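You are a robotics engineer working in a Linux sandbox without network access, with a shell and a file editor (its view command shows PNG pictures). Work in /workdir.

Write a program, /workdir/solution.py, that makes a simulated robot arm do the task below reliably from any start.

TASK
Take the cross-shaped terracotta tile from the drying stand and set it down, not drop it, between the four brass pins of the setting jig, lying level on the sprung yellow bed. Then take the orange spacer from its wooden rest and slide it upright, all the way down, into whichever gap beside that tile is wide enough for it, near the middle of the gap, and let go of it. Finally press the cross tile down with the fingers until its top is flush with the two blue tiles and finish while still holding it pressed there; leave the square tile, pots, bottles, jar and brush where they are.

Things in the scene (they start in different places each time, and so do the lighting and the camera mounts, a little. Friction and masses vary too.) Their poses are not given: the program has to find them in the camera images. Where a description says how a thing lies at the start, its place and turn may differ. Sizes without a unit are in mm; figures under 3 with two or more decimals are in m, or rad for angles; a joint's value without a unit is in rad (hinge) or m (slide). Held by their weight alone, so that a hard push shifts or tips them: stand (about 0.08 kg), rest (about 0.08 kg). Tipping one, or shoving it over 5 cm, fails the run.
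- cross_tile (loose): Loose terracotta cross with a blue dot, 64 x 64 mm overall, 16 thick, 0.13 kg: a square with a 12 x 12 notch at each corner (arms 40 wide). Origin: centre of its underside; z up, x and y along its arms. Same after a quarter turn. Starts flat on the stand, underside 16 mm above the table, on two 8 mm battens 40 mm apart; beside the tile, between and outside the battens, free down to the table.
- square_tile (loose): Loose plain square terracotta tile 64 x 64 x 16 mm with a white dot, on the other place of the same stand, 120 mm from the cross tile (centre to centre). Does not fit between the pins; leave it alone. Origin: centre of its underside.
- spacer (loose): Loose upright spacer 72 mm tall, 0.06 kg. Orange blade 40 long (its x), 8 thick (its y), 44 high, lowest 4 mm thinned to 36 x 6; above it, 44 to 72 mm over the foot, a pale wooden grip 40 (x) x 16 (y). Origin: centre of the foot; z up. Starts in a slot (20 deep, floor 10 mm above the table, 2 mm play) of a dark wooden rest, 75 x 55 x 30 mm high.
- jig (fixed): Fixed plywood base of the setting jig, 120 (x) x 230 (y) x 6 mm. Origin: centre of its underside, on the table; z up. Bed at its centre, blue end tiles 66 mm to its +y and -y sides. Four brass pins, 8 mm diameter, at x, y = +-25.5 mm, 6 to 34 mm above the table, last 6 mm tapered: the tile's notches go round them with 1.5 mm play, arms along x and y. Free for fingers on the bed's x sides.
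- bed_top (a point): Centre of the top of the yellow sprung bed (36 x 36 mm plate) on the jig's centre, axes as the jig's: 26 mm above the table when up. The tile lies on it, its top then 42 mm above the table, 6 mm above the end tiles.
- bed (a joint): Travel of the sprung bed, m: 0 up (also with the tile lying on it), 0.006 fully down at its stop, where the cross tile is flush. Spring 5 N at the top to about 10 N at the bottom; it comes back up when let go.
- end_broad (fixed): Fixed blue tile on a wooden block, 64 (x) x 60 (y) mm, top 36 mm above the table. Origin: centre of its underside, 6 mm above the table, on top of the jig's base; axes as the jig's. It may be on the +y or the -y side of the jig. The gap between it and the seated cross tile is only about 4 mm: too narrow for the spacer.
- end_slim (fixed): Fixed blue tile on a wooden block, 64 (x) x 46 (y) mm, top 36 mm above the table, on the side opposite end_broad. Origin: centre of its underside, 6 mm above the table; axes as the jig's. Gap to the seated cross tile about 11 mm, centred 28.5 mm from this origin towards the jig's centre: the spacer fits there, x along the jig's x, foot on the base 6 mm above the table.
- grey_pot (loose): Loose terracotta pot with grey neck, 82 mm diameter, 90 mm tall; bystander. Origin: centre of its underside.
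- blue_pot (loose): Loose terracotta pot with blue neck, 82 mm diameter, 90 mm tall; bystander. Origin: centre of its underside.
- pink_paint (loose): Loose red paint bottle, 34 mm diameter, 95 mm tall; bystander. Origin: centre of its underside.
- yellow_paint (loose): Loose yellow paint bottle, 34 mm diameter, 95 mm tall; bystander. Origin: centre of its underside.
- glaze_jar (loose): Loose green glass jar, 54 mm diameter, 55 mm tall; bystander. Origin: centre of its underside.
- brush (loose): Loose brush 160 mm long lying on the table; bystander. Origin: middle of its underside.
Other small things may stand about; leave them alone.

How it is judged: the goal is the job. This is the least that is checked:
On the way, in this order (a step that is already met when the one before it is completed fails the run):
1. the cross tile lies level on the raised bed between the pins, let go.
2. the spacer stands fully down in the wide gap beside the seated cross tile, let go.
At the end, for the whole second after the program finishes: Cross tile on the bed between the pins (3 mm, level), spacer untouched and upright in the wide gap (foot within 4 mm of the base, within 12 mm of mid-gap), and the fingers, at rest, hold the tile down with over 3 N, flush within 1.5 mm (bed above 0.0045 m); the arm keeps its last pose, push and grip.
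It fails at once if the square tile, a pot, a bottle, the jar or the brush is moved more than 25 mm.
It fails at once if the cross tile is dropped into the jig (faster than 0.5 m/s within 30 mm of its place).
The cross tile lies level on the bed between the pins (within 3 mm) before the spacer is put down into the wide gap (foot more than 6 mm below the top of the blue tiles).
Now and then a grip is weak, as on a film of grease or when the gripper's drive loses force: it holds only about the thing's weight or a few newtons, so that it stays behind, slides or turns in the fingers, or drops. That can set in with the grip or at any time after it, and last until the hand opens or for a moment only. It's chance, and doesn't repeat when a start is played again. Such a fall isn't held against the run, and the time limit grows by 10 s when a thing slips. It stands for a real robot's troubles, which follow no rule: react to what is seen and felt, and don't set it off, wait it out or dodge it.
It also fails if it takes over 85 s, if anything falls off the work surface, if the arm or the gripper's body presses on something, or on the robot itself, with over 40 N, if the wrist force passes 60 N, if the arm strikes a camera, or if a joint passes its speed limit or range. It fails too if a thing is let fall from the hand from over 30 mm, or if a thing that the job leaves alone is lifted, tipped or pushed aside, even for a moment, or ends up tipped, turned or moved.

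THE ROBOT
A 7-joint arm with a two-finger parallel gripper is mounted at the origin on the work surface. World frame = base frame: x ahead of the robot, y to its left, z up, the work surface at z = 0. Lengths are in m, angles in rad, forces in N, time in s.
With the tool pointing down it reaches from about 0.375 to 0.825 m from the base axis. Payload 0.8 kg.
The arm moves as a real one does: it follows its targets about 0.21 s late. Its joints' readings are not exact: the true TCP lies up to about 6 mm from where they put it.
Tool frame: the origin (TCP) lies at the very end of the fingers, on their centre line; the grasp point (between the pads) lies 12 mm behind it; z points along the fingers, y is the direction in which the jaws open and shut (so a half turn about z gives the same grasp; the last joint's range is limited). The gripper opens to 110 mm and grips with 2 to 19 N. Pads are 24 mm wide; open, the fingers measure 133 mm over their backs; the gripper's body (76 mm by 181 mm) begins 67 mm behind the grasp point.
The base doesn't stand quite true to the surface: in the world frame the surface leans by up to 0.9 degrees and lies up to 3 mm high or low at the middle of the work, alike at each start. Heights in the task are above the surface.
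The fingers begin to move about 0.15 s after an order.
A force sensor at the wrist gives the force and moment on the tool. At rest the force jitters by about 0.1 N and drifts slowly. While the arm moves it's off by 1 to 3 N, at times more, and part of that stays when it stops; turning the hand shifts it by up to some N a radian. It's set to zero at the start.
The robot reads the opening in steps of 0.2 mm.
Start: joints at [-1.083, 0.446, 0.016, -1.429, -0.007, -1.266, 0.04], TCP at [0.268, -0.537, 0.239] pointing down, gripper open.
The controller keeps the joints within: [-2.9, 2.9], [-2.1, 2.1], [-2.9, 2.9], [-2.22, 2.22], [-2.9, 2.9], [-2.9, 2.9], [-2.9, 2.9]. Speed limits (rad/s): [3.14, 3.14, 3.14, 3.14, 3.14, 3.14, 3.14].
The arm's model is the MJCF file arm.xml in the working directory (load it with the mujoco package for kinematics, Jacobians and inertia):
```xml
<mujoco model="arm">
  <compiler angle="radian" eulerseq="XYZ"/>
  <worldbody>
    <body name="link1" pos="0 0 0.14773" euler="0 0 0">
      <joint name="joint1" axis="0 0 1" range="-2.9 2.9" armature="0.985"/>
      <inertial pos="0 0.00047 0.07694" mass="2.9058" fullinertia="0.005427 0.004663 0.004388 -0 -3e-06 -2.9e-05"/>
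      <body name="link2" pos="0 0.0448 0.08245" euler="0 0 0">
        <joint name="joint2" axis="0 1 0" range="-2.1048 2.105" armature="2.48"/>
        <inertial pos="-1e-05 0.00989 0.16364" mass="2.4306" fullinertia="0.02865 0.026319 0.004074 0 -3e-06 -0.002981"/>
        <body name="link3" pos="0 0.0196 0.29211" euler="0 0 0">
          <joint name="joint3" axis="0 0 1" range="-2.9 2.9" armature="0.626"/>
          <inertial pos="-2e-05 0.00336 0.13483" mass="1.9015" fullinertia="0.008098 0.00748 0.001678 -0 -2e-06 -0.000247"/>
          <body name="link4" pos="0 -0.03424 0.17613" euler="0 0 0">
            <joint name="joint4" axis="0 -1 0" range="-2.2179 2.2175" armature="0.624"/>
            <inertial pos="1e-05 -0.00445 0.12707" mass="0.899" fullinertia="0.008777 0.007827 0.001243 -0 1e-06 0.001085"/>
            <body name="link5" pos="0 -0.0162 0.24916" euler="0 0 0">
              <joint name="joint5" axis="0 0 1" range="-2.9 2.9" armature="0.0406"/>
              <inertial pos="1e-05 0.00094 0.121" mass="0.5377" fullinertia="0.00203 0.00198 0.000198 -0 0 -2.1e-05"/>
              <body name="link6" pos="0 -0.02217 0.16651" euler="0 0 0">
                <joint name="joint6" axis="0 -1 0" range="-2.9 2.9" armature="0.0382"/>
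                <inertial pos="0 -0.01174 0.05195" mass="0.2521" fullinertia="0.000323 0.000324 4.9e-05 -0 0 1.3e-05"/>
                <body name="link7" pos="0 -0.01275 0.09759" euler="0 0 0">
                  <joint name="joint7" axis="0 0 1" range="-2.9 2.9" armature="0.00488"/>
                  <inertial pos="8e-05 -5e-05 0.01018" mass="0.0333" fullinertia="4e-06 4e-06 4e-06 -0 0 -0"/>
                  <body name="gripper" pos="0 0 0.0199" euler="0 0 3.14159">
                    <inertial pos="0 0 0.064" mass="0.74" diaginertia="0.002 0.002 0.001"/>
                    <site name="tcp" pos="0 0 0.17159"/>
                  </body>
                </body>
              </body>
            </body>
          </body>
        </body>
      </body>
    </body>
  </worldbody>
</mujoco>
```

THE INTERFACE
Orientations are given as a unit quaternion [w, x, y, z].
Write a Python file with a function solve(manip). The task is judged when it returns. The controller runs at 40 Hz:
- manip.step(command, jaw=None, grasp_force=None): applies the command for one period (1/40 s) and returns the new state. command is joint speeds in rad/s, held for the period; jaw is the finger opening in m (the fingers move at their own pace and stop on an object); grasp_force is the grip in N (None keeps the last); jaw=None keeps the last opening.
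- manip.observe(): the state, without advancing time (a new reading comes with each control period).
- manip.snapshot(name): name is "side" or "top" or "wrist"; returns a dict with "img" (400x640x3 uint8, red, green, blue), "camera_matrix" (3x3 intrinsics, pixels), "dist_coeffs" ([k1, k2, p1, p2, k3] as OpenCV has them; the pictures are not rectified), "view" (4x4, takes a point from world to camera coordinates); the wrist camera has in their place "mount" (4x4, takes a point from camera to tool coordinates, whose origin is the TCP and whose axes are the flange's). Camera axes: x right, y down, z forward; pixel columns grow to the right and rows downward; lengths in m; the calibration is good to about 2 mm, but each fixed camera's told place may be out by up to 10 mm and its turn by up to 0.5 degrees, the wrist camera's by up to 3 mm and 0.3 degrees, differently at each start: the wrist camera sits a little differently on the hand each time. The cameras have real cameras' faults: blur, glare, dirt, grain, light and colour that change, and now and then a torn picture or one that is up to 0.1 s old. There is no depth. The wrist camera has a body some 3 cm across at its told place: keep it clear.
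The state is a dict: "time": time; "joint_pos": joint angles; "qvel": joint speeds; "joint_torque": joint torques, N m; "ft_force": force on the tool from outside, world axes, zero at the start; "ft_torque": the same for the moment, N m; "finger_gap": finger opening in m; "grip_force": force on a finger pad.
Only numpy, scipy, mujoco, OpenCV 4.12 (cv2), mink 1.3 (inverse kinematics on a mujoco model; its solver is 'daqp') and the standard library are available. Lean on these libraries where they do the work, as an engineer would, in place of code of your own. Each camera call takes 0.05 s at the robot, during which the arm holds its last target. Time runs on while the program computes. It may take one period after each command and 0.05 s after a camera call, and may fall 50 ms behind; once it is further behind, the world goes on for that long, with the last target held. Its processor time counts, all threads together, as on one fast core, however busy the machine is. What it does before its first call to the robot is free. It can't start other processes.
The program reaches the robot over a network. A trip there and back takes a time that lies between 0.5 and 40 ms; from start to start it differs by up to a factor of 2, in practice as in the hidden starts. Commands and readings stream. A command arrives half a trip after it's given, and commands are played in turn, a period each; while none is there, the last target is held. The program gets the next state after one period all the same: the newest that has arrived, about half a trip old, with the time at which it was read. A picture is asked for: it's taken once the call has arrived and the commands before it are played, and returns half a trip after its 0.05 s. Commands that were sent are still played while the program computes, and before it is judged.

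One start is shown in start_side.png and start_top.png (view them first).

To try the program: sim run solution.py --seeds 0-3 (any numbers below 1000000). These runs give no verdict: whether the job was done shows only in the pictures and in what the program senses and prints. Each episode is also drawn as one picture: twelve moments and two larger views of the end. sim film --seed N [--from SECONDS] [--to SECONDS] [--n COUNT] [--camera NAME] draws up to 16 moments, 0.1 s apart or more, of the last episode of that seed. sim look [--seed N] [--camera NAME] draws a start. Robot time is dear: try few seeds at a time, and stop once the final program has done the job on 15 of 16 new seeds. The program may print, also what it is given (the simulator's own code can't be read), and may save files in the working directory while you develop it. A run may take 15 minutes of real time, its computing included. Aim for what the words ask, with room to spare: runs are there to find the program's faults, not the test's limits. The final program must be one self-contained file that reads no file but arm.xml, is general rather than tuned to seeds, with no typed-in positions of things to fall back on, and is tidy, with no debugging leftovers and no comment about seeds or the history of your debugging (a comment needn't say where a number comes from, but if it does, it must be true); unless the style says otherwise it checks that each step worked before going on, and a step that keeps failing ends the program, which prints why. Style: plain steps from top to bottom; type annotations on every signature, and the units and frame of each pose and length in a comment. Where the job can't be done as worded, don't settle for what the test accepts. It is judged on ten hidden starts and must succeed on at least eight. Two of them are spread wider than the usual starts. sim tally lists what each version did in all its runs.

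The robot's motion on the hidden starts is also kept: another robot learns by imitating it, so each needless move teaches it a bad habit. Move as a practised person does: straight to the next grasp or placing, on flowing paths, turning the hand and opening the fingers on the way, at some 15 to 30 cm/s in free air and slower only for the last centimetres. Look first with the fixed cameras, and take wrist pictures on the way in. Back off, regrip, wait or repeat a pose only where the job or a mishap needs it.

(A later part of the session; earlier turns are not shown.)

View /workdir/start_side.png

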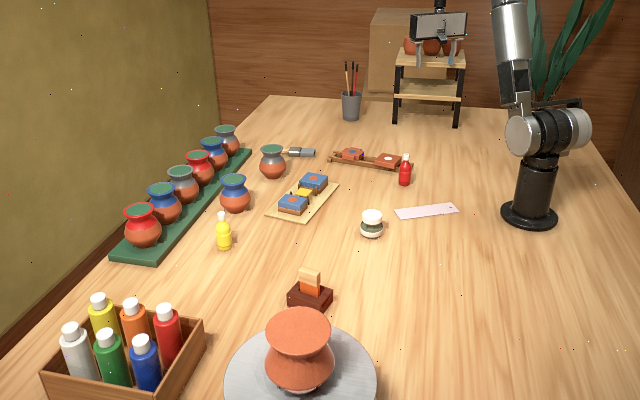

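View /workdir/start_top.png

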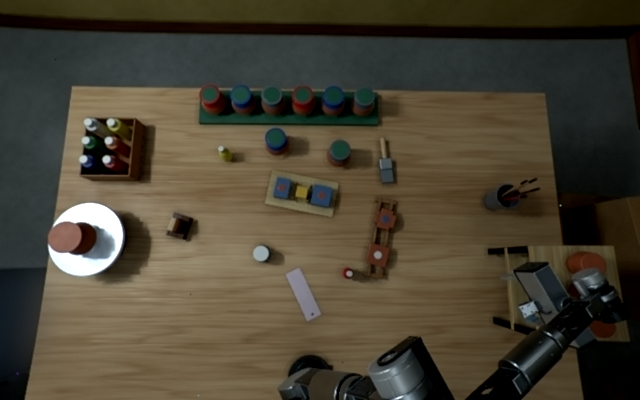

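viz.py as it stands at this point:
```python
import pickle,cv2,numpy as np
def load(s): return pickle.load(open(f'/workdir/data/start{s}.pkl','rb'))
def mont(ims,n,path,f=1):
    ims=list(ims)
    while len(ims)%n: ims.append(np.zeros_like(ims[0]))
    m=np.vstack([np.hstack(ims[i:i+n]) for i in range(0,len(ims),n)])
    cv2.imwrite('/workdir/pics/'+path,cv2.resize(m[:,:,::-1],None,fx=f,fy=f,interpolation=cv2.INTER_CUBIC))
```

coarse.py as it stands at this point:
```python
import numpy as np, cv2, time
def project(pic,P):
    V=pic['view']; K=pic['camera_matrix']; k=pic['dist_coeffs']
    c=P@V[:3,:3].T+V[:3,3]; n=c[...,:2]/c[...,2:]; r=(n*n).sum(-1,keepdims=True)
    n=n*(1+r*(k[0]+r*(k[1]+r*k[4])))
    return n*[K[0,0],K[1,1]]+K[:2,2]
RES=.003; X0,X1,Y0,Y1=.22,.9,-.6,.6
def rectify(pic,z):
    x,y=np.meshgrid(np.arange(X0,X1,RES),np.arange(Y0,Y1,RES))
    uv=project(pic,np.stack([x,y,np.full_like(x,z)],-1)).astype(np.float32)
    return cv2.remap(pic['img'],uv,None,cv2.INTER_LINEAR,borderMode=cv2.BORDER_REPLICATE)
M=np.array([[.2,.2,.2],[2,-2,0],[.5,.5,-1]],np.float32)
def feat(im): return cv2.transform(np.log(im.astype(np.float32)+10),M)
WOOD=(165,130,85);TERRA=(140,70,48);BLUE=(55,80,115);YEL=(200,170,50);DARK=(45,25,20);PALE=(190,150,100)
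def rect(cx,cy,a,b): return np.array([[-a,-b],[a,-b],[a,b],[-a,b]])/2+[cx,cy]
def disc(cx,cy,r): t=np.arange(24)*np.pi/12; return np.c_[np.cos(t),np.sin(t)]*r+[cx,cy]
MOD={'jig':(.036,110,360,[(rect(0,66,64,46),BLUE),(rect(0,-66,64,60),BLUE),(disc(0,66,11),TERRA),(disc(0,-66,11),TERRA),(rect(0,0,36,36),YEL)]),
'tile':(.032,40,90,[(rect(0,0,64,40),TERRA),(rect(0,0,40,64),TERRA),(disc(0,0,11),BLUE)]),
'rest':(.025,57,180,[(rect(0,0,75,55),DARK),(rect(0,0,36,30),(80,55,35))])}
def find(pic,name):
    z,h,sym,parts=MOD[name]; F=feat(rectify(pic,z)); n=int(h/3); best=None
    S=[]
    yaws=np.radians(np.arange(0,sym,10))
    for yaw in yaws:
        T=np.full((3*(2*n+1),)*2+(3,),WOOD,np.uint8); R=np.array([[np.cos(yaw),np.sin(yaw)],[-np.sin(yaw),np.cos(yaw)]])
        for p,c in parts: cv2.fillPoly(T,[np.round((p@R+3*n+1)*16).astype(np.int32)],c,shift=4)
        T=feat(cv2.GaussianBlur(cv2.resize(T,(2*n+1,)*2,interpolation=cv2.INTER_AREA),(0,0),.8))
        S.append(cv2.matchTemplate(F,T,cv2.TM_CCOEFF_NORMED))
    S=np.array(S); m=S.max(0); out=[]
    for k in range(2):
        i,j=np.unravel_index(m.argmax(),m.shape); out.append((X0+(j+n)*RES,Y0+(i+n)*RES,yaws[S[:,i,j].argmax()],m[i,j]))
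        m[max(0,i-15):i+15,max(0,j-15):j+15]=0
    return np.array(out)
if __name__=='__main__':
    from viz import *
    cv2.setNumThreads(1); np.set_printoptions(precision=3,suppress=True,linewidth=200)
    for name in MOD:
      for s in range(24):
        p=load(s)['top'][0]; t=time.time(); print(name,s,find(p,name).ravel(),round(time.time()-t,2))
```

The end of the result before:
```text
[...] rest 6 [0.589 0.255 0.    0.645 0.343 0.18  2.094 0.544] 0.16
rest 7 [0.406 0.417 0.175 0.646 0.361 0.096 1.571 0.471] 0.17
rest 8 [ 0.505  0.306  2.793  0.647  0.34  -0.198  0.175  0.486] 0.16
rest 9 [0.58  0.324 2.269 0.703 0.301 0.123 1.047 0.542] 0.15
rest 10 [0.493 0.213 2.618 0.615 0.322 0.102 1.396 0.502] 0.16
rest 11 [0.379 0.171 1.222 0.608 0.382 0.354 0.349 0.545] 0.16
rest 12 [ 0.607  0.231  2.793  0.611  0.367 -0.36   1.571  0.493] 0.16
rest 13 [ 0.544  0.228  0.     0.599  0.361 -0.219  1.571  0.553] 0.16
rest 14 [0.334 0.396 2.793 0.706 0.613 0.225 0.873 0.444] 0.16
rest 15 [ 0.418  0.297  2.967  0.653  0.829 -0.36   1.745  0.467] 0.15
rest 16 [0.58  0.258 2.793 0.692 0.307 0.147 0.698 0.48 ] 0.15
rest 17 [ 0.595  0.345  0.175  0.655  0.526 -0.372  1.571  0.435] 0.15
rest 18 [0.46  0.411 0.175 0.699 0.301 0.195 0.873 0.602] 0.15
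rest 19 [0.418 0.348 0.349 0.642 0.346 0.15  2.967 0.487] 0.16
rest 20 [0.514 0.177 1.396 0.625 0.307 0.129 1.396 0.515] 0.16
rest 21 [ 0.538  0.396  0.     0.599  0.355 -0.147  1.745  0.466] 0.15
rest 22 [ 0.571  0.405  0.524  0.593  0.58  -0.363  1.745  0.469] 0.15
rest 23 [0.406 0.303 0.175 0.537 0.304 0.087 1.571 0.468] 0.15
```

```bash
cd /workdir; cat > probe1.py <<'E'
import numpy as np, pickle, time, mujoco, mink, cv2, sys
from scipy.spatial.transform import Rotation as Rot
sys.path.insert(0,'/workdir')
exec(open('/workdir/coarse.py').read().split("if __name__")[0])
def solve(manip):
    m=mujoco.MjModel.from_xml_path('arm.xml'); cfg=mink.Configuration(m); meas=mink.Configuration(m)
    s=manip.observe(); cfg.update(s['joint_pos'])
    task=mink.FrameTask('tcp','site',1.,.3); post=mink.PostureTask(m,cost=[0,0,.02,0,.0,0,0]); post.set_target(np.zeros(7))
    log=[];pics=[]
    def fk(q): meas.update(q); return meas.get_transform_frame_to_world('tcp','site').as_matrix()
    T=fk(s['joint_pos']); print(T.round(3))
    cur=np.r_[T[:3,3],np.arctan2(T[1,0],T[0,0])]
    def step(p,jaw=None):
        q0=cfg.q.copy()
        R=Rot.from_euler('xz',[np.pi,p[3]]).as_matrix(); T=np.eye(4);T[:3,:3]=R;T[:3,3]=p[:3]
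        task.set_target(mink.SE3.from_matrix(T))
        for i in range(2): cfg.integrate_inplace(mink.solve_ik(cfg,[task,post],1.,'daqp',damping=1e-6),1.)
        s=manip.step((cfg.q-q0)*40,jaw=jaw); log.append((p.copy(),cfg.q.copy(),s,fk(s['joint_pos'])))
    def go(p,jaw=None,wait=20):
        nonlocal cur
        p=np.array(p); n=int(40*max(.6,np.linalg.norm((p-cur)[:3])/.2,abs(p[3]-cur[3])/1.))
        for t in np.arange(1,n+1)/n: step(cur+(p-cur)*t**3*(10-15*t+6*t*t),jaw)
        cur=p
        for i in range(wait): step(p,jaw)
    def snap(tag):
        t=manip.observe()['time'];p=manip.snapshot('wrist'); p['T']=fk(manip.observe()['joint_pos']); p['tag']=tag; p['gap']=manip.observe()['finger_gap']; pics.append(p)
    top=manip.snapshot('top')
    j,t,r=[find(top,n)[0] for n in ['jig','tile','rest']]
    print(j,t,r)
    w=lambda a,c,s:(a-c+s/2)%s-s/2+c
    go([t[0],t[1],.2,cur[3]],wait=0)
    y=w(t[2],-np.pi/2,np.pi/2)
    for z in [.1,.05]: go([t[0],t[1],z,y],.09); snap('tile')
    go([t[0],t[1],.14,y],wait=0)
    y=w(j[2]+np.pi/2,-np.pi/2,np.pi)
    go([j[0],j[1],.14,y]); snap('jig'); go([j[0],j[1],.06,y]); snap('jig')
    y=w(r[2],0,np.pi)
    go([j[0],j[1],.14,cur[3]],wait=0)
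    for z in [.15,.10]: go([r[0],r[1],z,y],.05); snap('rest')
    go([r[0],r[1],.14,y],wait=0)
    y=w(j[2],0,np.pi)
    go([j[0],j[1],.14,y],.016); snap('jig');go([j[0],j[1],.09,y],0); snap('jig')
    pickle.dump((log,pics,top),open(f'/workdir/data/p1_{time.time_ns()}.pkl','wb'))
E
sim run probe1.py --seeds 5; sim run probe1.py --seeds 10; python - <<'E'
from viz import *
import glob
for k,f in enumerate(sorted(glob.glob('data/p1_*'))):
    log,pics,top=pickle.load(open(f,'rb'))
    mont([p['img'][90:330,170:490] for p in pics],3,f'm{k}.png',2)
E
```

View /workdir/pics/m0.png

View /workdir/pics/m1.png

```text
seed 5: ran (16.8 s, 0.54 s of it while the program computed)
  peaks (forces smoothed over 0.04 s; joint_speed as a share of its limit): {'wrist_N': 1.08, 'joint_speed': 0.5}
  printed:
    [[ 0.447 -0.894 -0.     0.268]
     [-0.894 -0.447  0.001 -0.536]
     [-0.002 -0.    -1.     0.238]
     [ 0.     0.     0.     1.   ]]
    [ 0.589      -0.012       0.          0.73742712] [ 0.373     -0.384      1.3962634  0.6676178] [0.508      0.24       2.7925268  0.70262355]
seed 5 drawn, picture: /workdir/pics/film_27_5.png
1 run
seed 10: ran (16.57 s, 0.47 s of it while the program computed)
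  peaks (forces smoothed over 0.04 s; joint_speed as a share of its limit): {'wrist_N': 1.15, 'joint_speed': 0.38}
  printed:
    [[ 0.447 -0.894 -0.     0.268]
     [-0.894 -0.447  0.001 -0.536]
     [-0.002 -0.    -1.     0.238]
     [ 0.     0.     0.     1.   ]]
    [ 0.502      -0.036       6.10865238  0.82256442] [ 0.535      -0.306       0.          0.63257796] [0.493      0.213      2.61799388 0.6146602 ]
seed 10 drawn, picture: /workdir/pics/film_28_10.png
1 run
```

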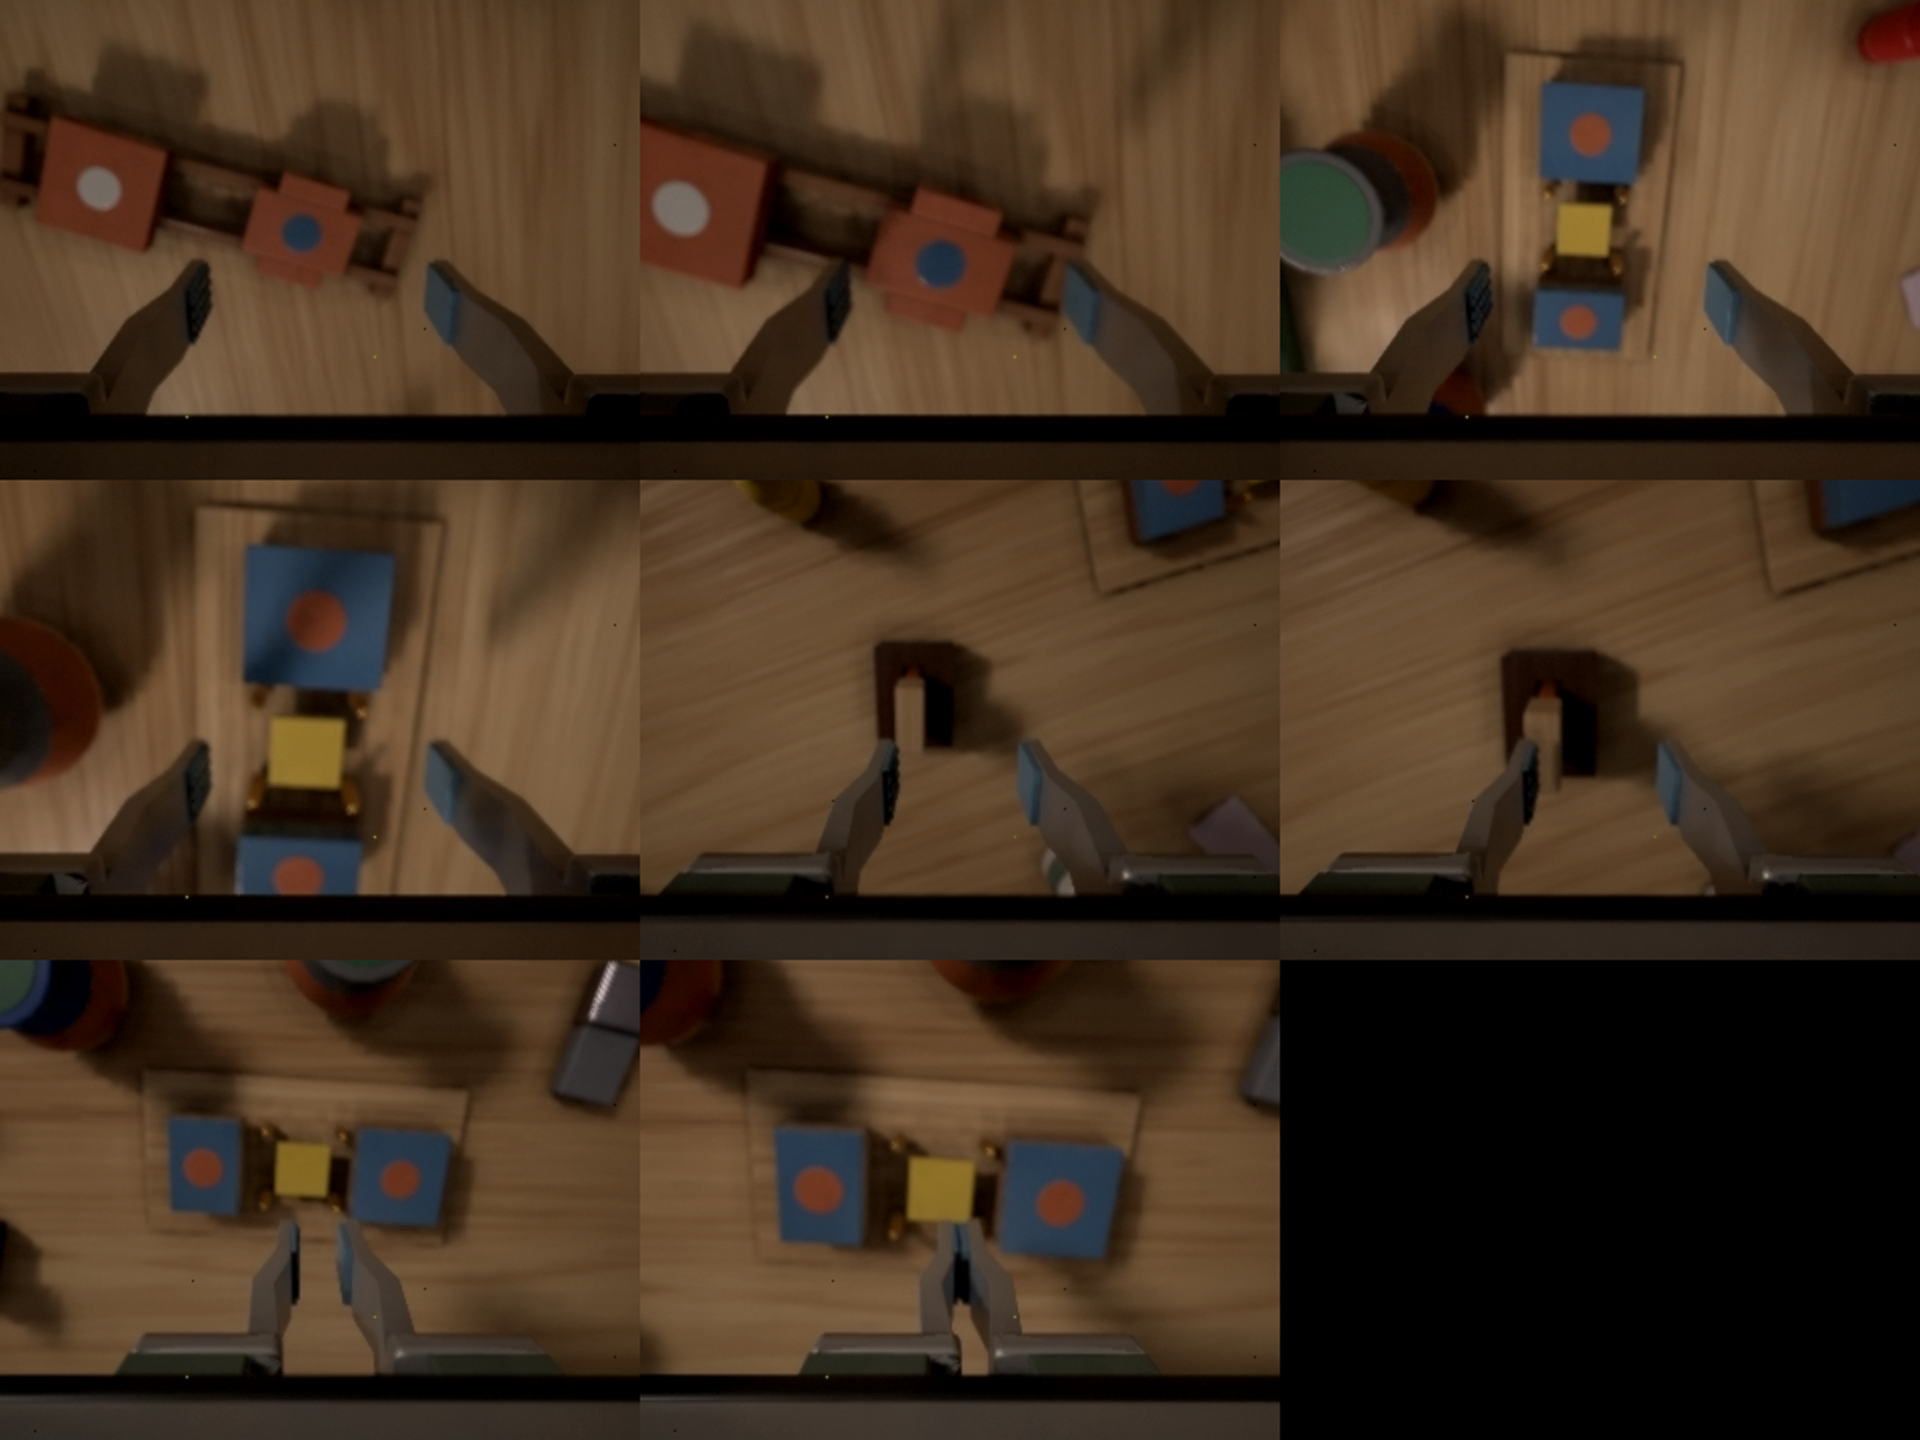

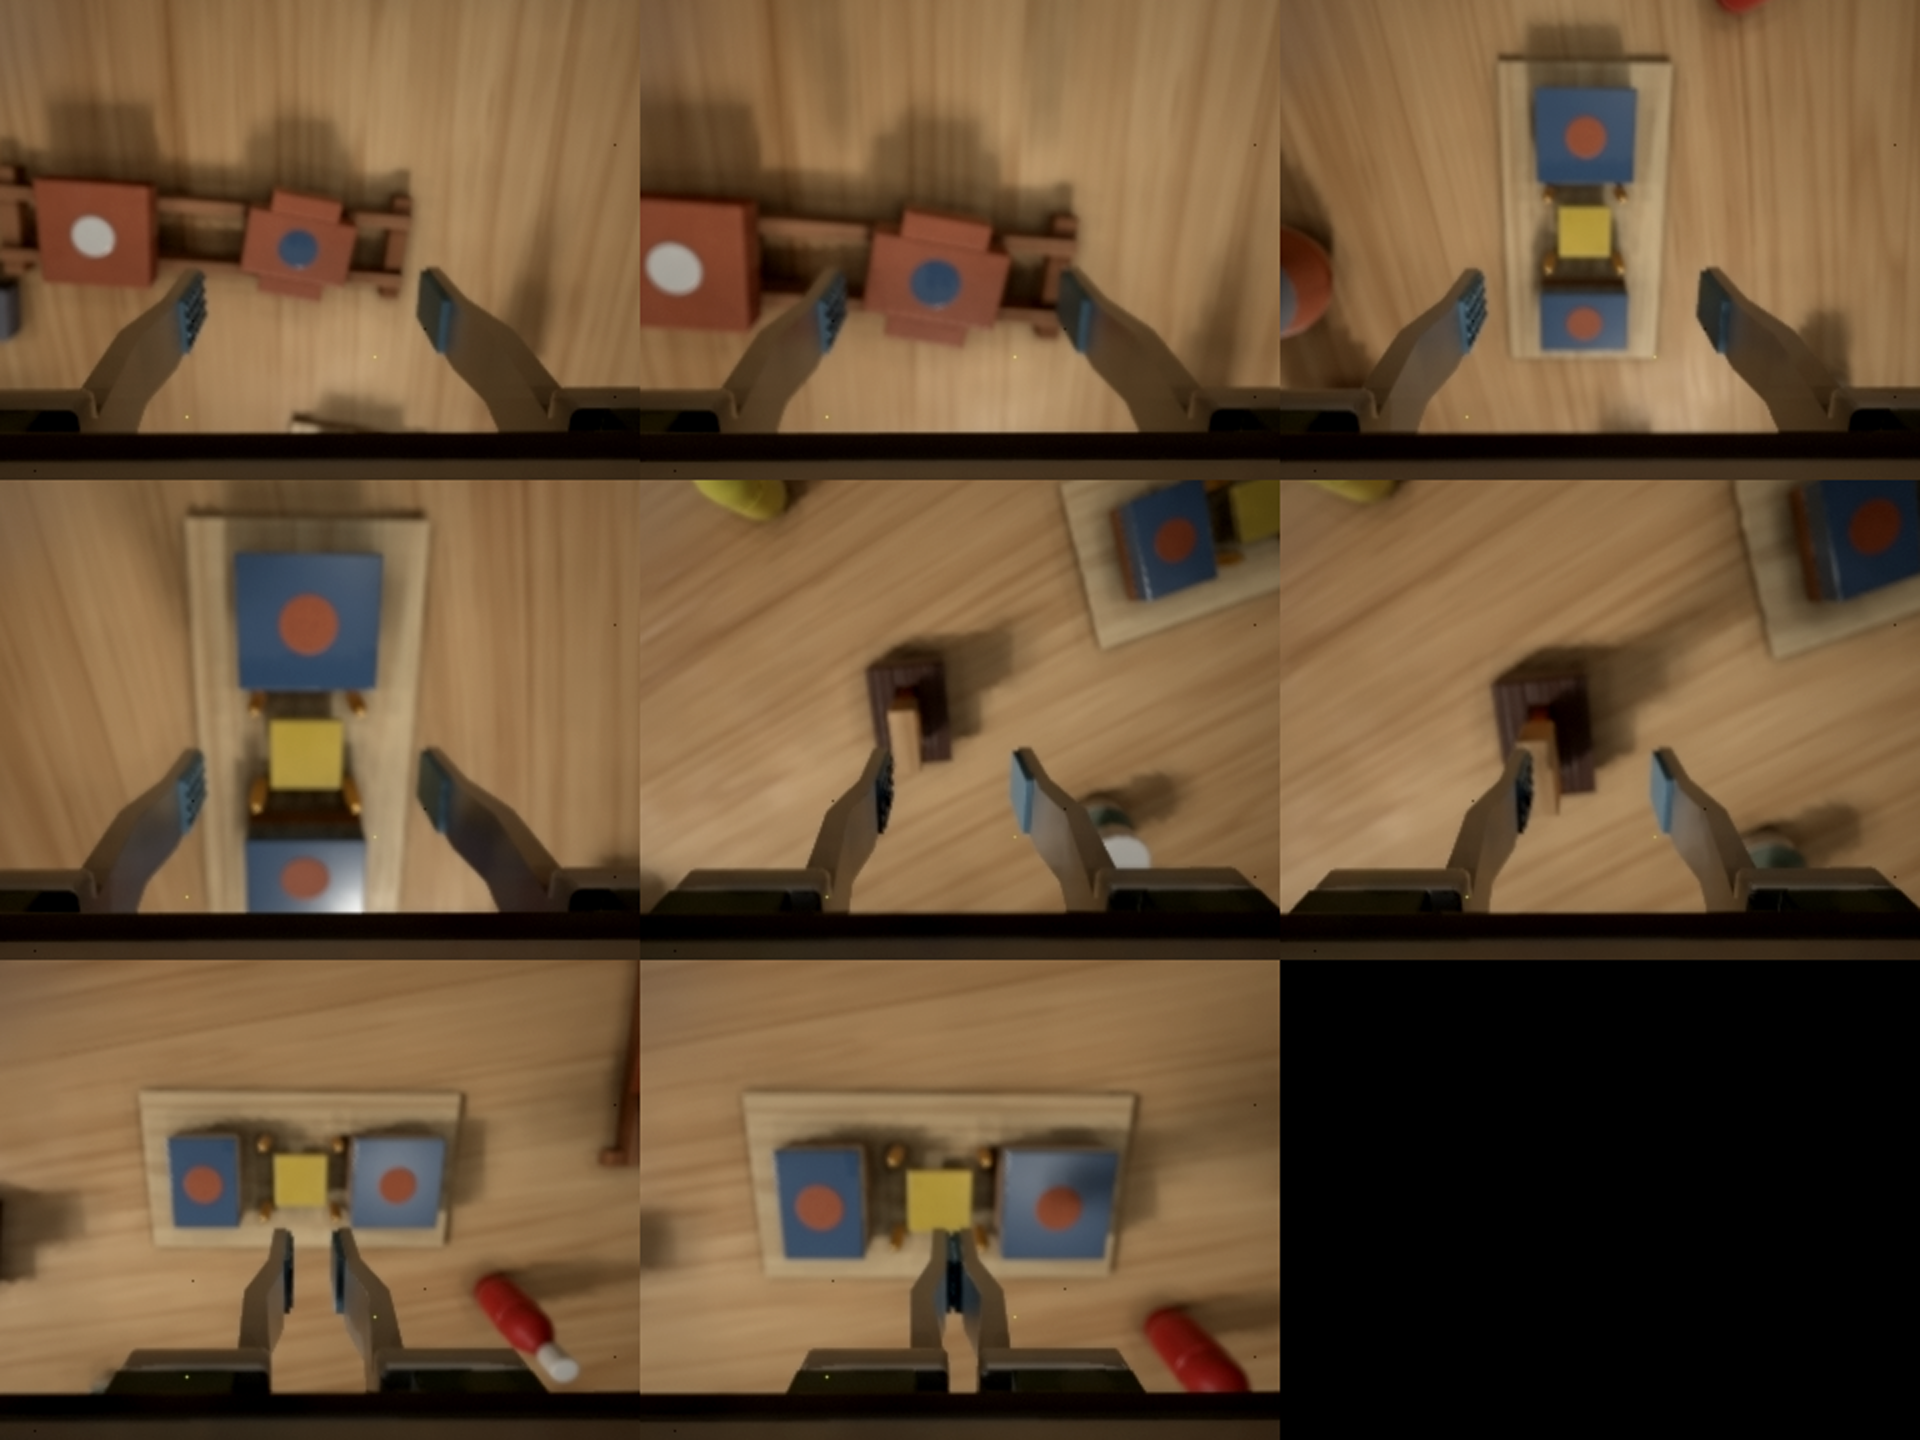

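```bash
cd /workdir; python - <<'E'
from viz import *
import glob
np.set_printoptions(precision=2,suppress=True,linewidth=200)
log,pics,top=pickle.load(open(sorted(glob.glob('data/p1_*'))[0],'rb'))
for i,(p,q,s,T) in enumerate(log[:330]):
    if i%4==0: print(i,round(s['time'],3),(p[:3]*1e3).round(1),(T[:3,3]-p[:3])*1e3,(s['joint_pos']-q)*1e3,s['ft_force'],round(s['finger_gap']*1e3,1))
E
sim film --seed 10 --from 13 --to 16.5 --n 4 --camera side
```

View /workdir/pics/film_28_10.png

```text
0 0.617 [ 268.4 -536.2  237.8] [-0.03 -0.04 -0.  ] [-11.    -1.4   15.69  -1.3   -6.81  -1.69   5.28] [-0.12  0.05 -0.01] 109.9
4 0.717 [ 270.4 -533.2  237. ] [-1.88 -3.12  0.99] [-15.38   1.71  14.61   5.86  -6.45  -5.16  -0.17] [ 0.03 -0.3  -0.03] 109.9
8 0.817 [ 278.4 -521.6  234.1] [ -9.09 -14.62   4.15] [-30.66  13.36   7.68  31.03  -3.45 -16.4  -22.51] [-0.1  -0.38 -0.05] 109.9
12 0.917 [ 293.2 -500.1  228.8] [-19.38 -33.44   9.29] [-58.79  29.95   2.66  68.43  -1.98 -31.83 -54.68] [-0.46 -0.97  0.07] 109.9
16 1.017 [ 312.8 -471.6  221.7] [-29.9  -48.3   12.79] [-89.05  39.4    0.69  90.99  -1.08 -45.71 -85.72] [-1.71 -0.35  0.96] 109.9
20 1.117 [ 333.8 -441.1  214.2] [-35.79 -57.22  15.05] [-110.63   39.81    0.38   97.11   -0.75  -52.07 -108.15] [-1.88 -0.91  1.53] 109.9
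24 1.217 [ 352.4 -413.9  207.4] [-35.26 -57.38  15.33] [-114.8    32.45    0.41   87.04   -0.45  -49.44 -113.37] [-1.6   0.34  1.  ] 109.9
28 1.317 [ 365.6 -394.8  202.7] [-28.67 -48.08  13.22] [-98.27  21.65   0.45  66.    -0.2  -39.52 -98.41] [0.31 1.82 0.4 ] 109.9
32 1.417 [ 371.9 -385.6  200.4] [-18.09 -32.15   9.39] [-65.94  11.89   0.5   41.97   0.06 -25.82 -67.79] [ 0.9  -1.08 -0.39] 109.9
36 1.517 [ 373. -384.  200.] [ -7.47 -15.86   5.39] [-31.31   5.29   0.52  21.97   0.12 -12.86 -34.6 ] [ 1.03 -0.2  -0.2 ] 109.9
40 1.617 [ 373.  -384.   196.8] [-1.63 -6.28  6.02] [-11.04  -0.97   0.48  14.72   0.07 -12.36 -34.25] [ 1.09  0.9  -0.4 ] 109.9
44 1.717 [ 373.  -384.   180.9] [ 0.36 -2.82 19.88] [  -3.77  -17.31    0.44   28.66    0.04  -41.91 -117.9 ] [0.25 0.02 0.37] 106.7
48 1.817 [ 373.  -384.   153.7] [ 1.42 -2.3  42.17] [  -1.71  -44.85    0.43   50.05    0.04  -84.54 -238.94] [ 0.28 -0.68  0.91] 94.7
52 1.917 [ 373.  -384.   125.1] [ 2.21 -2.65 55.  ] [  -1.14  -63.93    0.41   58.94    0.03 -109.1  -310.61] [1.3  0.22 1.02] 90.6
56 2.017 [ 373.  -384.   105.8] [ 2.18 -2.55 49.61] [  -1.07  -61.67    0.42   48.62    0.02  -98.19 -281.45] [ 0.96 -0.27  1.39] 90.1
60 2.117 [ 373.  -384.   100.1] [ 1.57 -1.94 30.7 ] [  -1.07  -39.85    0.45   28.14    0.03  -59.62 -171.7 ] [ 0.83 -0.54 -0.56] 90.1
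64 2.217 [ 373. -384.  100.] [ 0.88 -1.28 14.18] [ -1.06 -19.03   0.43  12.22   0.06 -25.84 -74.65] [ 0.6   0.39 -0.62] 89.9
68 2.317 [ 373. -384.  100.] [ 0.86 -1.27  7.16] [ -1.05  -9.94   0.44   5.67   0.02  -9.91 -28.76] [ 0.31 -0.5  -0.27] 89.9
72 2.417 [ 373. -384.  100.] [ 1.05 -1.45  4.67] [ -1.06  -6.6    0.45   3.54   0.01  -3.57 -10.41] [ 0.04 -0.9   0.24] 89.9
76 2.517 [ 373. -384.  100.] [ 0.99 -1.25  3.2 ] [-0.88 -4.52  0.46  2.46  0.01 -1.24 -3.61] [ 0.37 -0.28  0.51] 89.9
80 2.617 [ 373. -384.  100.] [ 0.91 -0.86  2.13] [-0.45 -2.94  0.45  1.76  0.01 -0.4  -1.2 ] [ 0.47 -0.41  0.3 ] 89.9
84 2.767 [ 373.  -384.    99.2] [ 0.79 -0.5   2.03] [-0.1  -2.65  0.43  1.95  0.01 -1.83 -0.2 ] [ 0.48 -0.63  0.08] 89.9
88 2.867 [ 373.  -384.    92.4] [ 0.64 -0.6   8.36] [  0.01 -11.3   -0.     7.18   0.01 -15.88  -0.02] [ 0.06 -0.28  0.12] 89.9
92 2.967 [ 373.  -384.    78.9] [ 0.73 -0.94 19.17] [  0.05 -26.69  -0.38  15.31   0.01 -38.4    0.01] [ 1.18 -0.47  0.74] 89.9
96 3.067 [ 373.  -384.    63.8] [ 0.84 -1.03 26.24] [  0.05 -37.71  -0.36  19.43  -0.   -53.3    0.05] [ 0.31 -0.4   0.09] 89.9
100 3.167 [ 373.  -384.    53.2] [ 0.55 -0.73 23.98] [  0.08 -35.4   -0.35  16.52  -0.02 -49.68   0.06] [ 0.42 -0.93  0.66] 89.9
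104 3.267 [ 373. -384.   50.] [ 0.02 -0.25 14.01] [  0.05 -20.92  -0.35   9.36   0.01 -30.49   0.02] [-0.54  0.12  0.65] 89.9
108 3.367 [ 373. -384.   50.] [-0.27  0.05  5.3 ] [  0.08  -7.79  -0.36   3.76   0.02 -13.06   0.05] [0.51 0.25 0.02] 89.9
112 3.467 [ 373. -384.   50.] [-0.04 -0.2   1.98] [ 0.06 -2.66 -0.36  1.81 -0.02 -4.85  0.03] [ 0.03 -0.37 -0.78] 89.9
116 3.567 [ 373. -384.   50.] [ 0.33 -0.54  1.27] [ 0.06 -1.56 -0.34  1.42 -0.02 -1.65  0.07] [ 0.52 -0.29 -0.34] 89.9
120 3.667 [ 373. -384.   50.] [ 0.49 -0.67  1.13] [ 0.07 -1.39 -0.34  1.27 -0.01 -0.5   0.02] [ 0.44 -0.14 -0.32] 89.9
124 3.767 [ 373. -384.   50.] [ 0.46 -0.68  1.  ] [ 0.06 -1.21 -0.36  1.12 -0.03 -0.14  0.03] [ 0.3  -0.53 -0.17] 89.9
128 3.917 [ 373.  -384.    51.4] [ 0.41 -0.62 -0.63] [ 0.06  1.3  -0.36  0.16 -0.01  3.08  0.06] [ 0.33 -0.63 -0.21] 89.9
132 4.017 [ 373.  -384.    63.7] [  0.39  -0.6  -12.91] [ 0.05 20.   -0.35 -7.41  0.01 29.27  0.01] [ 0.64 -0.66 -0.2 ] 89.9
136 4.117 [ 373. -384.   88.] [ -1.78   1.46 -35.55] [  0.04  52.29  -0.37 -24.72   0.01  69.74   0.04] [ 0.33 -0.1  -0.79] 89.9
140 4.217 [ 373.  -384.   115.2] [ -4.08   3.66 -50.46] [  0.06  68.73  -0.37 -43.17   0.02  97.48   0.05] [ 1.15 -0.14 -0.33] 89.9
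144 4.317 [ 373.  -384.   134.2] [ -3.39   3.   -47.05] [  0.06  60.54  -0.36 -44.48  -0.02  92.72   0.05] [ 0.11 -0.43  0.4 ] 89.9
148 4.417 [ 373.  -384.   139.9] [ -2.34   2.02 -29.46] [  0.09  35.97  -0.38 -30.29  -0.    58.04   0.04] [1.37 0.39 0.9 ] 89.9
152 4.517 [ 373.1 -383.9  140. ] [ -1.87   1.33 -13.45] [ -0.25  15.23  -0.37 -15.53   0.01  25.52  -0.2 ] [-0.02 -0.01  0.8 ] 89.9
156 4.617 [ 374.  -382.2  140. ] [-2.36 -0.72 -5.82] [-3.65  6.97 -0.37 -6.11 -0.01  9.4  -2.86] [0.88 0.13 0.31] 89.9
160 4.717 [ 376.7 -377.6  140. ] [-4.4  -5.16 -2.82] [-12.33   6.03  -0.38   1.1    0.     2.05  -9.07] [ 0.51 -0.25  0.17] 89.9
164 4.817 [ 381.7 -369.1  140. ] [ -7.52 -11.84  -1.34] [-25.6    7.94  -0.38   8.31   0.04  -1.99 -19.12] [ 0.03 -0.14 -0.9 ] 89.9
168 4.917 [ 389.3 -356.   140. ] [-10.6  -20.9    0.59] [-42.35  10.51  -0.42  17.78  -0.02  -5.25 -32.  ] [-0.28 -0.07 -0.77] 89.9
172 5.017 [ 399.5 -338.3  140. ] [-13.87 -30.69   2.42] [-61.08  12.41  -0.4   25.91   0.    -7.3  -46.77] [ 0.51  0.2  -0.43] 89.9
176 5.117 [ 412.3 -316.3  140. ] [-19.21 -38.64   2.09] [-80.41  12.93  -0.41  25.66  -0.01  -7.74 -62.24] [0.6  0.32 0.28] 89.9
180 5.217 [ 427.4 -290.4  140. ] [-23.98 -46.39   1.87] [-99.1   11.46  -0.4   22.72  -0.03  -7.03 -77.24] [ 0.65 -1.12  0.61] 89.9
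184 5.317 [ 444.2 -261.4  140. ] [-27.78 -53.37   1.92] [-115.48    7.38   -0.4    16.68   -0.     -5.02  -90.35] [ 0.56 -0.33  0.16] 89.9
188 5.417 [ 462.3 -230.3  140. ] [-30.72 -58.81   1.97] [-127.9     0.78   -0.41    6.86    0.03   -1.81 -100.3 ] [ 1.21 -0.4  -0.4 ] 89.9
192 5.517 [ 481. -198.  140.] [-32.62 -62.39   2.  ] [-135.11   -7.61   -0.4    -5.73   -0.01    2.38 -106.04] [-0.31 -0.02  0.06] 89.9
196 5.617 [ 499.7 -165.7  140. ] [-34.58 -63.37   1.99] [-136.45  -19.04   -0.36  -23.13    0.      8.37 -106.89] [ 1.18 -0.58 -0.88] 89.9
200 5.717 [ 517.8 -134.6  140. ] [-36.43 -61.97   1.9 ] [-131.88  -30.79   -0.38  -41.52    0.05   13.28 -103.03] [0.27 1.22 0.79] 89.9
204 5.817 [ 534.6 -105.6  140. ] [-35.07 -59.35   2.12] [-122.17  -38.11   -0.36  -52.66    0.02   17.37  -95.  ] [ 0.33 -0.6   2.7 ] 89.9
208 5.917 [549.7 -79.7 140. ] [-32.45 -54.75   2.2 ] [-108.49  -42.14   -0.37  -59.42    0.03   20.17  -83.86] [-0.56 -0.27  1.3 ] 89.9
212 6.017 [562.5 -57.7 140. ] [-28.88 -48.32   2.21] [-92.14 -42.94  -0.34 -61.43   0.05  21.36 -70.88] [ 0.48 -0.13 -0.63] 89.9
216 6.117 [572.7 -40.  140. ] [-24.58 -40.47   2.2 ] [-74.41 -40.61  -0.32 -58.5    0.03  20.71 -57.11] [ 0.8   0.81 -1.35] 89.9
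220 6.217 [580.3 -26.9 140. ] [-19.77 -31.76   2.22] [-56.54 -35.68  -0.32 -51.16   0.02  18.35 -43.44] [-0.16 -0.05  0.09] 89.9
224 6.317 [585.3 -18.4 140. ] [-14.8  -22.81   2.22] [-39.52 -28.92  -0.33 -40.63   0.03  14.59 -30.71] [-0.65  0.78 -0.53] 89.9
228 6.417 [588.  -13.8 140. ] [ -9.51 -14.53   2.  ] [-24.65 -20.16  -0.31 -27.27   0.07   9.94 -19.45] [ 0.77  0.51 -0.23] 89.9
232 6.517 [588.9 -12.1 140. ] [-4.91 -7.83  1.51] [-13.01 -11.56  -0.32 -14.7    0.05   5.63 -10.41] [ 1.02 -0.09 -0.33] 89.9
236 6.617 [589. -12. 140.] [-1.92 -3.44  1.1 ] [-5.5  -5.58 -0.34 -6.12  0.05  2.53 -4.42] [ 0.62  0.03 -0.67] 89.9
240 6.717 [589. -12. 140.] [-0.52 -1.53  0.91] [-2.28 -2.76 -0.35 -2.02  0.04  1.   -1.59] [ 0.45 -0.77  0.27] 89.9
244 6.817 [589. -12. 140.] [-0.   -0.92  0.83] [-1.25 -1.65 -0.33 -0.45  0.01  0.38 -0.5 ] [ 0.58 -0.47  0.25] 89.9
248 6.917 [589. -12. 140.] [ 0.22 -0.77  0.8 ] [-0.9  -1.19 -0.36  0.22 -0.16  0.11 -0.14] [ 0.48 -0.49 -0.22] 89.9
252 7.017 [589. -12. 140.] [ 0.36 -0.67  0.79] [-0.72 -0.97 -0.35  0.56 -0.25  0.05  0.02] [ 0.52 -0.4  -0.19] 89.9
256 7.167 [589.  -12.  139.9] [ 0.43 -0.52  0.81] [-0.42 -0.83 -0.39  0.83 -0.26 -0.11  0.04] [ 0.08 -0.37  0.08] 89.9
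260 7.267 [589.  -12.  134.8] [ 0.45 -0.4   5.86] [ -0.24  -6.25  -0.35   6.03  -0.27 -10.8    0.06] [ 0.68 -0.79 -0.02] 89.9
264 7.367 [589. -12. 118.] [ 1.21 -0.31 21.73] [ -0.1  -23.55  -0.36  22.1   -0.26 -42.74   0.05] [ 0.46 -0.31  0.35] 89.9
268 7.467 [589.  -12.   93.8] [ 4.87 -0.2  39.96] [  0.01 -43.84  -0.37  40.47  -0.3  -73.13   0.04] [ 1.31 -0.55  1.24] 89.9
272 7.567 [589.  -12.   72.2] [ 4.93 -0.17 44.54] [  0.04 -51.99  -0.35  40.89  -0.27 -82.35   0.05] [ 0.2  -0.73  0.52] 89.9
276 7.667 [589.  -12.   61.3] [ 4.21 -0.17 33.81] [  0.04 -40.43  -0.34  30.07  -0.26 -62.99   0.04] [-0.76 -0.17 -0.44] 89.9
280 7.767 [589. -12.  60.] [ 3.25 -0.19 16.8 ] [  0.01 -18.98  -0.33  17.14  -0.25 -31.84   0.03] [ 1.14  0.31 -0.54] 89.9
284 7.867 [589. -12.  60.] [ 2.23 -0.2   6.65] [  0.02  -6.38  -0.33   8.89  -0.25 -12.87   0.06] [ 0.38 -0.64 -0.71] 89.9
288 7.967 [589. -12.  60.] [ 1.81 -0.2   3.16] [ 0.05 -2.57 -0.35  5.04 -0.27 -4.81  0.04] [ 0.78  0.24 -0.14] 89.9
292 8.067 [589. -12.  60.] [ 1.66 -0.2   2.23] [ 0.04 -1.92 -0.33  3.35 -0.27 -1.74  0.05] [ 0.64 -0.11  0.15] 89.9
296 8.167 [589. -12.  60.] [ 1.43 -0.22  1.78] [ 0.04 -1.67 -0.36  2.4  -0.29 -0.58  0.04] [0.28 0.07 0.37] 89.9
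300 8.317 [589.  -12.   60.1] [ 1.01 -0.22  1.18] [ 0.03 -1.14 -0.34  1.5  -0.26  0.01  0.03] [0.59 0.   0.12] 89.9
304 8.417 [589.  -12.   65.2] [ 0.85 -0.23 -4.13] [ 0.04  5.99 -0.35 -1.94 -0.28 10.16  0.05] [0.46 0.14 0.07] 89.9
308 8.517 [589. -12.  82.] [  0.06  -0.24 -20.98] [  0.03  28.21  -0.34 -13.46  -0.26  41.17   0.02] [ 0.55  0.02 -0.14] 89.9
312 8.617 [589.  -12.  106.2] [ -3.98  -0.28 -40.8 ] [  0.04  51.02  -0.33 -32.41  -0.25  71.97   0.01] [-0.06  1.04 -1.15] 89.9
316 8.717 [589.  -12.  127.8] [ -4.63  -0.29 -45.98] [  0.04  53.98  -0.32 -41.56  -0.28  82.78   0.03] [ 1.93 -0.66 -0.51] 89.9
320 8.817 [589.  -12.  138.7] [ -3.24  -0.3  -35.11] [  0.02  39.25  -0.35 -34.34  -0.29  64.51   0.05] [0.34 0.13 0.75] 89.9
324 8.917 [589. -12. 140.] [ -2.23  -0.27 -18.12] [  0.02  19.12  -0.33 -19.41  -0.26  32.82   0.11] [0.52 0.15 0.63] 89.9
328 9.017 [588.4 -10.1 140.1] [-0.79 -2.19 -7.62] [-3.23  8.65 -0.37 -7.17 -0.27 12.69  6.11] [-0.26  0.11  0.5 ] 89.9
picture: /workdir/pics/part_0_10.png
```

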